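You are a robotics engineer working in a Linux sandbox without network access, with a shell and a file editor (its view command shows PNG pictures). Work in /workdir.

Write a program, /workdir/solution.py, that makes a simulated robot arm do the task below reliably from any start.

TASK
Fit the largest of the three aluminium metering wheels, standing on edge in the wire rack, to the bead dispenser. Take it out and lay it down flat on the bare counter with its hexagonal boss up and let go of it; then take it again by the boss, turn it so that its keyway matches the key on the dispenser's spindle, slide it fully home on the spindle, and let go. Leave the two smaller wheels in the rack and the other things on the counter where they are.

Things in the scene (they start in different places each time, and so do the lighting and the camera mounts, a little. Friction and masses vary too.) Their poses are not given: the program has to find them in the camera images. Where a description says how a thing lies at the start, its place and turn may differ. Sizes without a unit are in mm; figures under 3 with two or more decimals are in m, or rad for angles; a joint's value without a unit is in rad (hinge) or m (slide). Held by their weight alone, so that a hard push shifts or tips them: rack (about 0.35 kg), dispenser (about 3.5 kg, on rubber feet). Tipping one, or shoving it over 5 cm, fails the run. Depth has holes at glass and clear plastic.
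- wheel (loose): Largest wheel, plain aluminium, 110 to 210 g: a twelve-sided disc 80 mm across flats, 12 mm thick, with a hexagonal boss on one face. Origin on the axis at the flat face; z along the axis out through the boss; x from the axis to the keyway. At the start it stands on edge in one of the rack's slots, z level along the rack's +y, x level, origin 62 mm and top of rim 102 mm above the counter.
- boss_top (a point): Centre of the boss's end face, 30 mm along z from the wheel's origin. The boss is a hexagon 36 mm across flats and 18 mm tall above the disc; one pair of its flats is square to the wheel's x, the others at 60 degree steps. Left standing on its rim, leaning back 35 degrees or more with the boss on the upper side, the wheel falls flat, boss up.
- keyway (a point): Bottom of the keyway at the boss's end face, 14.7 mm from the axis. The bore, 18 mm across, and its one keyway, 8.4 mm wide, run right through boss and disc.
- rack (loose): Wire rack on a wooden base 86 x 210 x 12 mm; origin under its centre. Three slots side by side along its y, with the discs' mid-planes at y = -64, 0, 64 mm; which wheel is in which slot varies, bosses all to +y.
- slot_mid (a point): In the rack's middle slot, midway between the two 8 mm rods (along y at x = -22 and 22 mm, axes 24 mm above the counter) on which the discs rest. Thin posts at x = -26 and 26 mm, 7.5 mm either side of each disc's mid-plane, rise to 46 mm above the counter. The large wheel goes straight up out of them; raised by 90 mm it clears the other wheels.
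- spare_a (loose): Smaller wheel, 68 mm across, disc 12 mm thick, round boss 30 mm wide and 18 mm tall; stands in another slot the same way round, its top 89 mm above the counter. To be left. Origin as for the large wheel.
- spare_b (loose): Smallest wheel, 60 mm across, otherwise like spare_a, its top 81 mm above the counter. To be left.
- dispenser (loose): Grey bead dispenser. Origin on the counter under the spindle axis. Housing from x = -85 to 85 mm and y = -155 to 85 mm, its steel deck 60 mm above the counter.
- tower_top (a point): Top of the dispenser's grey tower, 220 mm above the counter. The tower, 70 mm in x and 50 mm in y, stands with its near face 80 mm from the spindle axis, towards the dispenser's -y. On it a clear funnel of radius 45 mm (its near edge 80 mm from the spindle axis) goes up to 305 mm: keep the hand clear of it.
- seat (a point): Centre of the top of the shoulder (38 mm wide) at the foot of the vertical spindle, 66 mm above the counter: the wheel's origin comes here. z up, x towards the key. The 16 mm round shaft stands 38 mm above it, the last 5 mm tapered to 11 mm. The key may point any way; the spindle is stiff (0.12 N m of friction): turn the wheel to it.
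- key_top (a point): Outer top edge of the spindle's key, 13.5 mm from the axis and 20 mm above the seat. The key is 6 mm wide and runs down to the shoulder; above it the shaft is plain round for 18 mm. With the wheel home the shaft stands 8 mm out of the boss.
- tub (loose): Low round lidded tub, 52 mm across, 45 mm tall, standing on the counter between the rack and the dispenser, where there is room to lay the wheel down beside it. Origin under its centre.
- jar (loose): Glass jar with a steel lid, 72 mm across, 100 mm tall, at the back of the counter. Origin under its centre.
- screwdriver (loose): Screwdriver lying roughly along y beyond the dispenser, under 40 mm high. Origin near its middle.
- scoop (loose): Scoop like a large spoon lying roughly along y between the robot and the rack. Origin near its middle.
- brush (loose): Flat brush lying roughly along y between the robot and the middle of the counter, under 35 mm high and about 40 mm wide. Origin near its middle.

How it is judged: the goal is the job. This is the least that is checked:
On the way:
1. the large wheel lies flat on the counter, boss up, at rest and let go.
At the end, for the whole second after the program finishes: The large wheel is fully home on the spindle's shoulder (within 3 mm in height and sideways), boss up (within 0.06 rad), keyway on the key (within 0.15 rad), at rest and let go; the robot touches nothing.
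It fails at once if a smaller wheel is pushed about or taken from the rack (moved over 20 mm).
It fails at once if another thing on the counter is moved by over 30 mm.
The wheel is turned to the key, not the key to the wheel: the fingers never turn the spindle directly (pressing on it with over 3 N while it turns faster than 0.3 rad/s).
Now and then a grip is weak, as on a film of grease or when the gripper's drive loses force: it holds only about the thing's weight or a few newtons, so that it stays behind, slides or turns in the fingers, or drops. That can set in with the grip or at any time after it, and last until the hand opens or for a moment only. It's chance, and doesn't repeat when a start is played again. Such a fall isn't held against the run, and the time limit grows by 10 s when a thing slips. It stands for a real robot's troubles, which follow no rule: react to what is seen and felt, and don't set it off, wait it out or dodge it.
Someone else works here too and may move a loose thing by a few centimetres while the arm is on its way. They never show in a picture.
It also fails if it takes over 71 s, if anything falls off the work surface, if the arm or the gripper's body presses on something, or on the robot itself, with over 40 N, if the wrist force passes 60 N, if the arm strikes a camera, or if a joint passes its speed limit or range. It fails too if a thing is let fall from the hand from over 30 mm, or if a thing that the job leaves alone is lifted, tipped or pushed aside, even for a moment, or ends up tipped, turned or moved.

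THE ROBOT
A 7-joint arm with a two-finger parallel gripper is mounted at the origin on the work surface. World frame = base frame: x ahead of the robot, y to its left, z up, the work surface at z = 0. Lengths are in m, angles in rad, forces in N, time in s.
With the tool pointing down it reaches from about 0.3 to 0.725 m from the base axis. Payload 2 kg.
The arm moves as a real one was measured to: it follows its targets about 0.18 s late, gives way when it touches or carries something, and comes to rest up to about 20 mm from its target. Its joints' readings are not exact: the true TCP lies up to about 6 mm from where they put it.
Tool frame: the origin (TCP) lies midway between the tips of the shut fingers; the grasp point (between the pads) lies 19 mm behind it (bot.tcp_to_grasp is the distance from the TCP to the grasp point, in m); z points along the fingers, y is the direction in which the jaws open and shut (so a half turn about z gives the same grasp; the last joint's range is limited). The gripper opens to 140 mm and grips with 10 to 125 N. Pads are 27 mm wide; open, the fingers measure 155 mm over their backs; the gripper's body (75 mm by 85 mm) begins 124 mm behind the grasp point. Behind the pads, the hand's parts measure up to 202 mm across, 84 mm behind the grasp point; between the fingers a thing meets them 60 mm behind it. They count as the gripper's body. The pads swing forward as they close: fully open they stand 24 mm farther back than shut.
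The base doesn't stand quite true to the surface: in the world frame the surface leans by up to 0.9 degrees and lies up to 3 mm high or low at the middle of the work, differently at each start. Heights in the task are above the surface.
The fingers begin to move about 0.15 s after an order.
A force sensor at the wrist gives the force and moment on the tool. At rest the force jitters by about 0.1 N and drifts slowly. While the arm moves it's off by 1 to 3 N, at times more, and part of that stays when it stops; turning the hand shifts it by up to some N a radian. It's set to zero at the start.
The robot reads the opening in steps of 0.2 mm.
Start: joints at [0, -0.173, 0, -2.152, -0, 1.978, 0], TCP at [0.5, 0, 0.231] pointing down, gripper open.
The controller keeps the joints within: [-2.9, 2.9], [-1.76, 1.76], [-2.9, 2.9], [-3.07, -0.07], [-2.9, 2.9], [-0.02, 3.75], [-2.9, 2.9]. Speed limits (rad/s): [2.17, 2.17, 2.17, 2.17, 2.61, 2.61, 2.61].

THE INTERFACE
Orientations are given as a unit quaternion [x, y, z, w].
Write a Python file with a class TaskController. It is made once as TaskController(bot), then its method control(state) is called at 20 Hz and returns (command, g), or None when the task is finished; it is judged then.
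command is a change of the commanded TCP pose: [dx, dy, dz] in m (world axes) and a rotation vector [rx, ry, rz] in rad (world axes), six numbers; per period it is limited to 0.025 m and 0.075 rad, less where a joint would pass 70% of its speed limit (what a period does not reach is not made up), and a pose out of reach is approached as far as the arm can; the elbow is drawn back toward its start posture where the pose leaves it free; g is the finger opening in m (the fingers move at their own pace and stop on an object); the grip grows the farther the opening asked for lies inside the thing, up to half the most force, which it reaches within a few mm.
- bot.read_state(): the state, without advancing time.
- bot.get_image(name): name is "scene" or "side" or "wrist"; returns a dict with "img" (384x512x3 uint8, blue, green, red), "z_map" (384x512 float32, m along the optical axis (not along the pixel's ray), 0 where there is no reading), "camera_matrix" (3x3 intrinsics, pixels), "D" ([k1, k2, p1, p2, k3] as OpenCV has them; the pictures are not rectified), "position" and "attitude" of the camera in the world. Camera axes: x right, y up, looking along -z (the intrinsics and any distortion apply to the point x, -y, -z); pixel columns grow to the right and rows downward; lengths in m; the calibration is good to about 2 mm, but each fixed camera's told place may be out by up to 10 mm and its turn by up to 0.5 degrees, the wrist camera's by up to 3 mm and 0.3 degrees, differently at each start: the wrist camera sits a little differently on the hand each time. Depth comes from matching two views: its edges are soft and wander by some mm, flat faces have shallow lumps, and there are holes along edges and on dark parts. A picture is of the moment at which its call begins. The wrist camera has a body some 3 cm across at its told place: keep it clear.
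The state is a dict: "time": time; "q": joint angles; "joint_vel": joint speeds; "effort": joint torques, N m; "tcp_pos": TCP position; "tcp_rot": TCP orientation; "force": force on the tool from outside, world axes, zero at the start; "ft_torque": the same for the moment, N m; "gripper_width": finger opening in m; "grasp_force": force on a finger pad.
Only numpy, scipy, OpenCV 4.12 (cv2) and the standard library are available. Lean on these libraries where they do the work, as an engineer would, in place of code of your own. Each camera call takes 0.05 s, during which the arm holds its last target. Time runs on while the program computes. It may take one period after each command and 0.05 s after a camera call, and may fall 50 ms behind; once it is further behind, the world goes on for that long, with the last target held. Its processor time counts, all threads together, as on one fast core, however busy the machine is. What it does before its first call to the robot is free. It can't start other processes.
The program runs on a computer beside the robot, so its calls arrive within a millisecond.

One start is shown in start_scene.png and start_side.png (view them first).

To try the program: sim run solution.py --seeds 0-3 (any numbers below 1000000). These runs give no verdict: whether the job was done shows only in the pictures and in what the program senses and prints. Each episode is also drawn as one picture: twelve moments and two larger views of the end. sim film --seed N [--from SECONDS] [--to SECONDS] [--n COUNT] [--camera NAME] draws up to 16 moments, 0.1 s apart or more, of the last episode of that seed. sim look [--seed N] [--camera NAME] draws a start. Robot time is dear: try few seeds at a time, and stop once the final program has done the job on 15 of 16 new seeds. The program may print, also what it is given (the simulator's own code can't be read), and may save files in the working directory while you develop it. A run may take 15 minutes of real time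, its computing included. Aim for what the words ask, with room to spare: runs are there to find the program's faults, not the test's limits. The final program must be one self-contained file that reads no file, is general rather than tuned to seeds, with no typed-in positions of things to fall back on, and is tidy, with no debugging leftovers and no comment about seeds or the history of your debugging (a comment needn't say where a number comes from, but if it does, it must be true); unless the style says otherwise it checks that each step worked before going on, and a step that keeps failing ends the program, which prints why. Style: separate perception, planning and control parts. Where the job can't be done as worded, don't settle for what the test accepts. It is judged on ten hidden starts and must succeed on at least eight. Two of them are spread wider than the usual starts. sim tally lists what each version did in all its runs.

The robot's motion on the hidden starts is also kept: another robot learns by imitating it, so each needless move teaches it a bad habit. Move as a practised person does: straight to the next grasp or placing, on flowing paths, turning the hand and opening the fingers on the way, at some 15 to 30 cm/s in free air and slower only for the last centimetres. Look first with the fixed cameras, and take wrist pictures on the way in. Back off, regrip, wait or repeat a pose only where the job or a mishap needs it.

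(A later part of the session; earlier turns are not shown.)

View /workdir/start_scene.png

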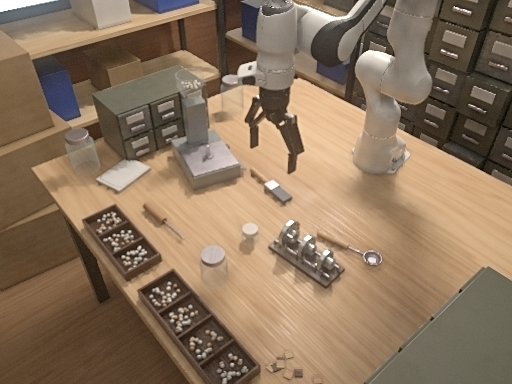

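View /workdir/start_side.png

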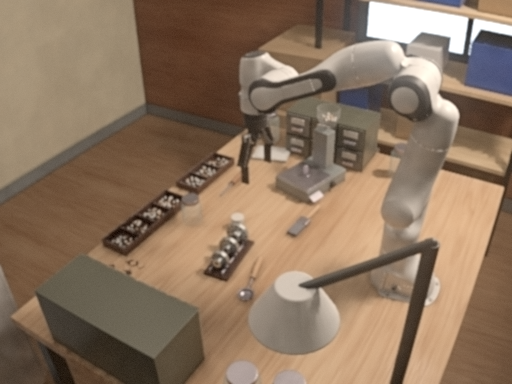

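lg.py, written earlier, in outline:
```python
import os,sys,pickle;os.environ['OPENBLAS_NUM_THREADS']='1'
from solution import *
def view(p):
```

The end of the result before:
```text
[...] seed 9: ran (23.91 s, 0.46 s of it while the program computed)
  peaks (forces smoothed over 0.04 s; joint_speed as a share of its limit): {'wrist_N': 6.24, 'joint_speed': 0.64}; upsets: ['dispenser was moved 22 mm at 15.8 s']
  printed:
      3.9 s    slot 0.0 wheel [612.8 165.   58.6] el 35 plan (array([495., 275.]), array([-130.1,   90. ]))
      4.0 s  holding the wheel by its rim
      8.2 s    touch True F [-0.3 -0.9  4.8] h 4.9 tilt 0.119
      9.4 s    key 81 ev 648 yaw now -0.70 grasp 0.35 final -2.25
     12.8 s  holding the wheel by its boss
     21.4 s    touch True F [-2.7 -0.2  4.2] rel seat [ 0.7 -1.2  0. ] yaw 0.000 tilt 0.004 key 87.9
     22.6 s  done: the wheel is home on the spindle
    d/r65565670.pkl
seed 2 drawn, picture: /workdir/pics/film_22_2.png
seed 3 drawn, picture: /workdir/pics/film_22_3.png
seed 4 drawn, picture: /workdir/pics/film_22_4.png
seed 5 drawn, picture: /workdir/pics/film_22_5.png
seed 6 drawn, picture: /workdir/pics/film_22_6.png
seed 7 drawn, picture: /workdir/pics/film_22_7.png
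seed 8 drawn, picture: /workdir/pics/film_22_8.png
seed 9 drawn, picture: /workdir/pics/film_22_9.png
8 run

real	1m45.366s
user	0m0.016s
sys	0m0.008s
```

View /workdir/pics/film_22_8.png

```bash
cd /workdir; python3 - <<'E'
from lg import *
log,_=load('88353');print([(round(l[0]['time'],2),l[0]['force']) for l in log if norm(l[0]['force'])>7])
E
python3 lg.py 88353 6.6 7.9 1; echo; python3 lg.py 65565670 3.5 17.5 4
```

View /workdir/pics/t.png

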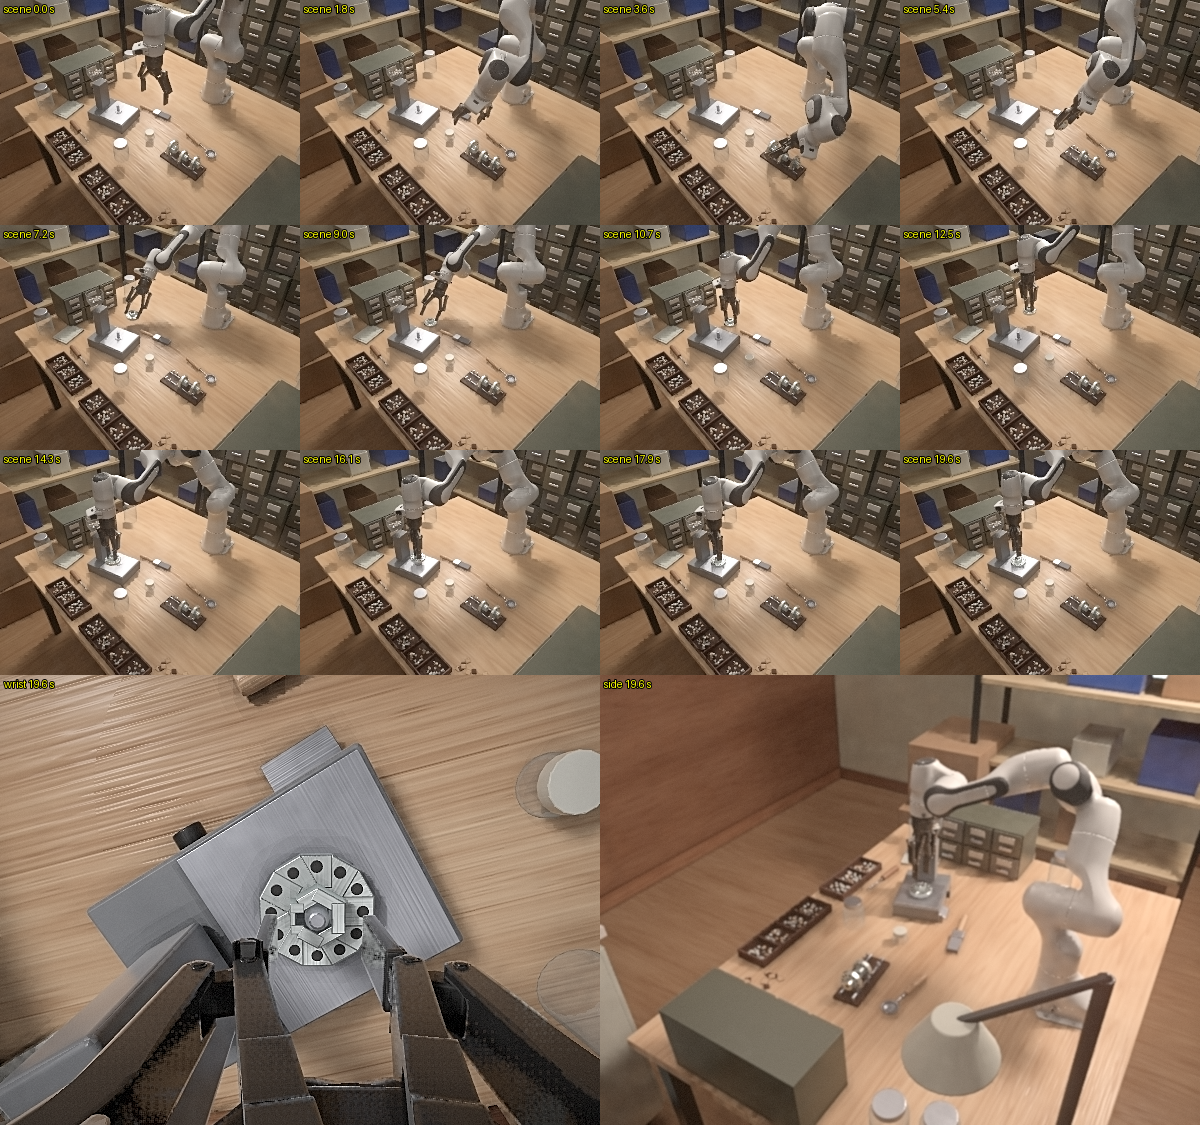

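```text
[(7.45, array([-17.7, -15. ,  45.5])), (7.5, array([-0.4, -2.1,  7.5])), (7.55, array([-2.1, -3.1,  8.6])), (10.85, array([-6.1,  1.5, 15.2]))]
6.60 [458.  85. 100.] y1.06 t0.53 v166 [13.8 33.4 48.3] F [-0.2 -1.7  0.5] w76.3 g65 ouch/lower_until_touch
6.65 [455.  80.  95.] y1.06 t0.56 v143 [11.8 31.  51.2] F [-0.3  0.4 -2.9] w76.3 g65 ouch/lower_until_touch
6.70 [453.  77.  90.] y1.05 t0.59 v127 [ 9.9 28.7 53.5] F [-1.1  0.6 -2.4] w76.3 g65 ouch/lower_until_touch
6.75 [451.  74.  85.] y1.05 t0.62 v119 [ 8.2 26.4 55.1] F [ 0.6  0.6 -1.1] w76.3 g65 ouch/lower_until_touch
6.80 [450.  71.  80.] y1.04 t0.64 v117 [ 6.8 24.1 55.9] F [-0.2 -0.6 -2.8] w76.3 g65 ouch/lower_until_touch
6.85 [448.  69.  74.] y1.04 t0.66 v118 [ 5.5 22.  55.6] F [-0.9 -0.2 -2.9] w76.3 g65 ouch/lower_until_touch
6.90 [447.  67.  69.] y1.04 t0.68 v119 [ 4.4 19.9 54.1] F [-0.1 -0.2 -3.1] w76.3 g65 ouch/lower_until_touch
6.95 [446.  65.  63.] y1.03 t0.70 v120 [ 3.5 17.9 51.6] F [-0.6  0.4 -2.8] w76.3 g65 ouch/lower_until_touch
7.00 [445.  63.  58.] y1.03 t0.72 v120 [ 2.6 15.9 48.1] F [ 1.  -0.6 -1.8] w76.3 g65 ouch/lower_until_touch
7.05 [444.  61.  52.] y1.03 t0.73 v125 [ 1.5 14.  44. ] F [ 0.9 -0.3 -1.6] w76.3 g65 ouch/lower_until_touch
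7.10 [443.  60.  46.] y1.03 t0.74 v129 [ 0.1 12.4 39.4] F [ 1.   0.4 -2.3] w76.3 g65 ouch/lower_until_touch
7.15 [442.  58.  40.] y1.02 t0.76 v128 [-1.1 11.  34.8] F [ 1.2  0.2 -3.8] w76.3 g65 ouch/lower_until_touch
7.20 [441.  57.  34.] y1.02 t0.77 v125 [-2.   9.6 30.2] F [-0.6 -0.4 -2.3] w76.3 g65 ouch/lower_until_touch
7.25 [441.  55.  28.] y1.02 t0.78 v124 [-2.3  8.1 25.7] F [-0.1  0.1 -2. ] w76.3 g65 ouch/lower_until_touch
7.30 [441.  54.  22.] y1.01 t0.80 v127 [-2.1  6.4 21.1] F [-0.4 -0.3 -2.4] w76.3 g65 ouch/lower_until_touch
7.35 [441.  52.  15.] y1.01 t0.81 v135 [-1.6  4.4 16.2] F [-1.1  0.1 -1.3] w76.3 g65 ouch/lower_until_touch
7.40 [442.  49.   8.] y1.01 t0.82 v145 [-0.7  2.1 10.8] F [-1.  -0.3 -3.1] w76.3 g65 ouch/lower_until_touch
7.45 [444.  48.   2.] y1.00 t0.84 v127 [0.8 0.7 6.3] F [-17.7 -15.   45.5] w76.3 g70 ouch/lower_until_touch
7.50 [448.  51.   3.] y1.00 t0.86 v110 [0. 0. 0.] F [-0.4 -2.1  7.5] w76.3 g65 lay_down/open_to/wait
7.55 [452.  53.   3.] y0.99 t0.88 v77 [3.2 2.1 0.1] F [-2.1 -3.1  8.6] w76.3 g66 lay_down/open_to/wait
7.60 [454.  55.   3.] y0.99 t0.89 v60 [5.4 4.1 0.3] F [-1.6 -2.2  4.4] w76.3 g65 lay_down/open_to/wait
7.65 [455.  56.   4.] y0.99 t0.89 v34 [6.5 5.4 0.6] F [-0.1 -0.6 -2.5] w76.3 g65 lay_down/open_to/wait
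7.70 [455.  57.   5.] y0.99 t0.89 v35 [6.5 6.7 1.8] F [-1.  -1.3 -1.6] w86.2 g0 lay_down/open_to/wait
7.75 [455.  59.   7.] y0.99 t0.88 v49 [6.6 7.8 4. ] F [-0.8 -0.2 -0.5] w98.7 g0 lay_down
7.80 [455.  59.   9.] y1.00 t0.87 v37 [6.3 8.3 5.7] F [-0.5 -1.3  0.4] w101.9 g0 lay_down
7.85 [454.  59.  10.] y1.00 t0.86 v24 [5.4 8.  6.5] F [-0.1 -0.9  0.9] w101.9 g0 lay_down
7.90 [452.  58.   9.] y1.01 t0.84 v39 [3.8 7.  6. ] F [-0.8 -0.3  1.9] w101.9 g0 lay_down

3.60 [616. 171.  43.] y1.40 t0.62 v14 [ 1.8 -3.  -0.2] F [-0.2  0.2 -0.2] w101.9 g0 by_rim/reach_for_wheel
3.90 [611. 176.  41.] y1.40 t0.61 v19 [-3.   2.3 -2.5] F [-0.1 -0.1 -1.3] w92.0 g0 lay_down/close_on/wait
4.10 [614. 173.  42.] y1.40 t0.62 v17 [ 0.1 -0.8 -0.8] F [ 0.3  1.3 -3. ] w76.1 g67 lay_down/swing_over
4.35 [615. 175.  45.] y1.41 t0.62 v14 [ 0.4  1.3 -1.9] F [-0.3  0.2 -2.8] w75.7 g66 lay_down/swing_over
4.55 [614. 174.  60.] y1.40 t0.62 v132 [ -0.1   0.3 -10.2] F [ 0.1  0.3 -2.7] w75.7 g66 lay_down/swing_over
4.80 [617. 174. 108.] y1.40 t0.62 v195 [ 2.7  0.5 -9.4] F [-0.6 -1.3 -2. ] w75.7 g66 lay_down/swing_over
5.00 [616. 185. 132.] y1.33 t0.57 v101 [ 5.9  7.8 -8.9] F [ 0.3  0.2 -2.4] w75.7 g66 lay_down/swing_over
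5.25 [611. 192. 146.] y1.20 t0.52 v60 [11.2  5.6 -4. ] F [ 0.2 -0.9 -1.9] w75.7 g66 lay_down/swing_over
5.45 [603. 200. 149.] y1.04 t0.47 v68 [11.6  6.6 -5.8] F [ 1.2  1.3 -2.8] w75.7 g66 lay_down/swing_over
5.70 [589. 205. 154.] y0.83 t0.46 v72 [ 8.8  2.8 -1.7] F [-0.6 -2.3 -2.5] w75.7 g66 lay_down/swing_over
5.90 [579. 211. 153.] y0.65 t0.47 v56 [ 7.4  1.8 -2.3] F [ 0.4  0.5 -1.9] w75.7 g66 lay_down/swing_over
6.15 [566. 219. 148.] y0.41 t0.51 v74 [ 4.8  0.3 -3.2] F [-0.3 -0.4 -2.9] w75.7 g66 lay_down/swing_over
6.35 [558. 225. 143.] y0.21 t0.56 v57 [ 5.1 -1.  -2.7] F [-0.5  0.4 -1.7] w75.7 g66 lay_down/swing_over
6.60 [543. 232. 123.] y-0.02 t0.64 v126 [ 0.3 -2.8 -0.6] F [-1.2  0.7 -3.6] w75.7 g66 lay_down/swing_over
6.80 [535. 237. 107.] y-0.17 t0.69 v94 [ 0.8 -5.2  8. ] F [-0.2 -0.6 -1.9] w75.7 g66 lay_down/swing_over
7.05 [523. 246.  78.] y-0.35 t0.77 v135 [-0.2 -5.4  1.9] F [-0.2  1.  -3.2] w75.7 g66 lay_down/swing_over
7.25 [514. 248.  65.] y-0.49 t0.84 v50 [ -0.7 -10.7   1. ] F [-0.7 -1.1 -3.3] w75.7 g66 lay_down
7.45 [508. 256.  54.] y-0.63 t0.91 v109 [-0.1 -7.8  4.2] F [-0.6 -0.5  0.8] w75.7 g66 ouch/lower_until_touch
7.65 [501. 267.  28.] y-0.69 t0.95 v143 [-5.8  2.2 -2. ] F [-1.6  0.2 -2.7] w75.7 g66 ouch/lower_until_touch
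7.85 [504. 267.  13.] y-0.70 t0.96 v44 [-3.   2.4 -6.9] F [-0.8  0.5  0.3] w75.7 g67 ouch/lower_until_touch
8.05 [509. 266.  14.] y-0.70 t0.96 v9 [ 2.   0.9 -0.3] F [-0.  -0.5  0.5] w75.7 g67 ouch/lower_until_touch
8.25 [509. 266.  13.] y-0.69 t0.96 v9 [0. 0. 0.] F [-0.3 -0.9  4.8] w75.7 g67 lay_down/open_to/wait
8.45 [510. 266.  13.] y-0.69 t0.96 v13 [ 0.8 -0.1  0.3] F [-0.6 -0.6 -0.2] w85.6 g0 lay_down/open_to/wait
8.65 [509. 265.  12.] y-0.70 t0.96 v10 [-0.2 -1.3 -0.9] F [-1.   0.3 -0.4] w101.9 g0 lay_down
8.90 [509. 265.  21.] y-0.69 t0.96 v64 [-0.6 -1.4 -1.8] F [ 1.2  0.4 -0.8] w101.9 g0 y_boss/reach_for_wheel
9.10 [506. 270.  29.] y-0.69 t0.90 v41 [ -3.1   3.5 -15.1] F [-2.3  0.1 -1.7] w101.9 g0 y_boss/reach_for_wheel
9.35 [507. 270.  42.] y-0.70 t0.72 v58 [ 0.7  1.2 -6.7] F [-0.8  0.4 -0.9] w101.9 g0 y_boss/reach_for_wheel
9.60 [506. 266.  54.] y-0.70 t0.48 v58 [ 3.4 -5.6 -1. ] F [-1.1 -0.2  0.4] w101.9 g0 y_boss/reach_for_wheel
9.85 [502. 269.  57.] y-0.59 t0.31 v15 [ 2.1 -5.1 -1.4] F [ 1.1 -1.9  0.9] w60.0 g0 y_boss/reach_for_wheel
10.10 [498. 274.  59.] y-0.38 t0.21 v21 [ 0.1 -2.3 -2.2] F [-1.  -0.9  0.1] w60.0 g0 y_boss/reach_for_wheel
10.30 [498. 274.  61.] y-0.19 t0.16 v13 [ 1.5 -3.8 -1.9] F [ 1.  -0.7 -0.8] w60.0 g0 y_boss/reach_for_wheel
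10.55 [496. 273.  64.] y0.04 t0.11 v21 [ 0.  -6.2 -0.4] F [-0.5 -0.1 -0.2] w60.0 g0 y_boss/reach_for_wheel
10.80 [495. 274.  66.] y0.26 t0.04 v17 [ 0.6 -5.4  0.3] F [ 0.1 -0.3 -0.7] w60.0 g0 y_boss/reach_for_wheel
11.05 [497. 276.  63.] y0.35 t0.02 v28 [ 2.3 -3.5 -1.5] F [-0.   0.5 -0.4] w60.0 g0 y_boss/reach_for_wheel
11.30 [498. 280.  49.] y0.35 t0.02 v78 [3.2 0.4 2.6] F [0.4 0.1 0.1] w60.0 g0 y_boss/reach_for_wheel
11.50 [496. 278.  29.] y0.35 t0.02 v97 [ 1.  -1.2  7.5] F [ 0.1 -1.1  0.2] w60.0 g0 y_boss/reach_for_wheel
11.75 [494. 276.  12.] y0.35 t0.01 v50 [-0.7 -2.9  0.1] F [-0.   0.  -1.3] w60.0 g0 y_boss/reach_for_wheel
11.95 [493. 276.  10.] y0.35 t0.01 v11 [-1.1 -2.7 -1.3] F [ 0.2 -0.2 -0.5] w60.0 g0 y_boss/reach_for_wheel
12.15 [494. 277.  10.] y0.35 t0.01 v2 [-0.6 -1.9 -0.9] F [-0.2 -0.  -0.7] w60.0 g0 y_boss/reach_for_wheel
12.35 [493. 277.  10.] y0.35 t0.01 v1 [-0.8 -1.7 -0.9] F [ 0.2 -0.3 -0.1] w60.0 g0 y_boss/reach_for_wheel
12.55 [494. 277.  10.] y0.36 t0.01 v3 [-0.7 -1.5 -0.7] F [-0.  -0.6 -0.1] w60.0 g0 _by_boss/close_on/wait
12.75 [496. 280.  12.] y0.36 t0.01 v40 [1.4 0.7 1.4] F [ 0.7 -0.  -1.9] w32.7 g64 carry_to_spindle
12.95 [496. 279.  12.] y0.36 t0.01 v3 [1.4 0.6 0.8] F [-0.2  0.1 -1.8] w32.7 g64 carry_to_spindle
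13.15 [494. 278.  19.] y0.36 t0.01 v75 [-0.6 -1.  -5.3] F [-1.5 -0.5 -3.2] w32.7 g64 carry_to_spindle
13.35 [496. 278.  49.] y0.36 t0.01 v187 [  1.7  -0.7 -12. ] F [-0.3 -1.3 -3.4] w32.7 g64 carry_to_spindle
13.60 [497. 279. 104.] y0.36 t0.01 v222 [ 1.8 -0.3 -7.2] F [ 0.5  1.4 -1.7] w32.7 g64 carry_to_spindle
13.80 [500. 269. 132.] y0.35 t0.02 v135 [-3.   8.5 -7.1] F [-0.4  1.7 -1.3] w32.7 g64 carry_to_spindle
14.05 [515. 227. 138.] y0.31 t0.01 v196 [-2.   3.6 -1.9] F [ 0.   1.1 -1.2] w32.7 g64 carry_to_spindle
14.30 [532. 178. 137.] y0.27 t0.01 v198 [-2.1  1.5 -2.9] F [-1.2  0.4 -3.3] w32.7 g64 carry_to_spindle
14.55 [550. 133. 137.] y0.23 t0.01 v196 [-2.4  3.1 -3. ] F [ 2.   0.8 -1.8] w32.7 g64 carry_to_spindle
14.80 [567.  87. 137.] y0.19 t0.01 v206 [-2.8  3.5 -3.4] F [ 0.3 -1.  -2.2] w32.7 g64 carry_to_spindle
15.00 [581.  50. 137.] y0.16 t0.01 v195 [-7.1 13.1 -3. ] F [ 1.7  2.2 -1.6] w32.7 g64 carry_to_spindle
15.25 [598.   4. 137.] y0.12 t0.01 v192 [-4.2  4.4 -2.7] F [ 0.2 -0.1 -2.8] w32.7 g64 carry_to_spindle
15.50 [615. -43. 138.] y0.08 t0.01 v193 [-4.7  4.7 -2.7] F [-1.5  0.4 -2.6] w32.7 g64 carry_to_spindle
15.75 [632. -89. 138.] y0.04 t0.01 v201 [-5.   5.1 -2.4] F [-0.8 -0.3 -0.6] w32.7 g64 carry_to_spindle
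16.00 [ 650. -135.  138.] y-0.00 t0.01 v201 [-5.7  5.8 -2.1] F [-0.7  0.7 -1.9] w32.7 g64 carry_to_spindle
16.20 [ 662. -172.  138.] y-0.03 t0.01 v196 [-8.5 15.5 -2.7] F [-0.8 -0.2 -2.3] w32.7 g64 carry_to_spindle
16.50 [ 668. -223.  137.] y-0.07 t0.01 v120 [-1.6  7.9 -4.2] F [-0.2 -1.4 -2.3] w32.7 g64 carry_to_spindle
16.80 [ 670. -234.  138.] y-0.08 t0.01 v9 [-0.2 -0.7 -3.6] F [-0.3 -0.5 -1.9] w32.7 g64 slide_home
17.00 [ 670. -231.  137.] y-0.14 t0.01 v22 [ 0.9  2.5 -3.4] F [-0.6 -0.7 -3.5] w32.7 g64 slide_home
17.20 [ 669. -231.  137.] y-0.28 t0.01 v12 [ 4.2  3.8 -3.5] F [-0.8 -0.1 -2. ] w32.7 g64 slide_home
17.40 [ 664. -230.  136.] y-0.47 t0.01 v29 [ 5.5  5.8 -3.5] F [ 0.3 -0.3 -1.9] w32.7 g64 slide_home
Traceback (most recent call last):
  File "/workdir/lg.py", line 15, in <module>
    P=[p for p in pics if a<=p['t']<=b and p['name']=='wrist'];P=[P[i] for i in np.unique(np.linspace(0,len(P)-1,16).astype(int))];I=[]
                                                                  ~^^^
IndexError: list index out of range
```

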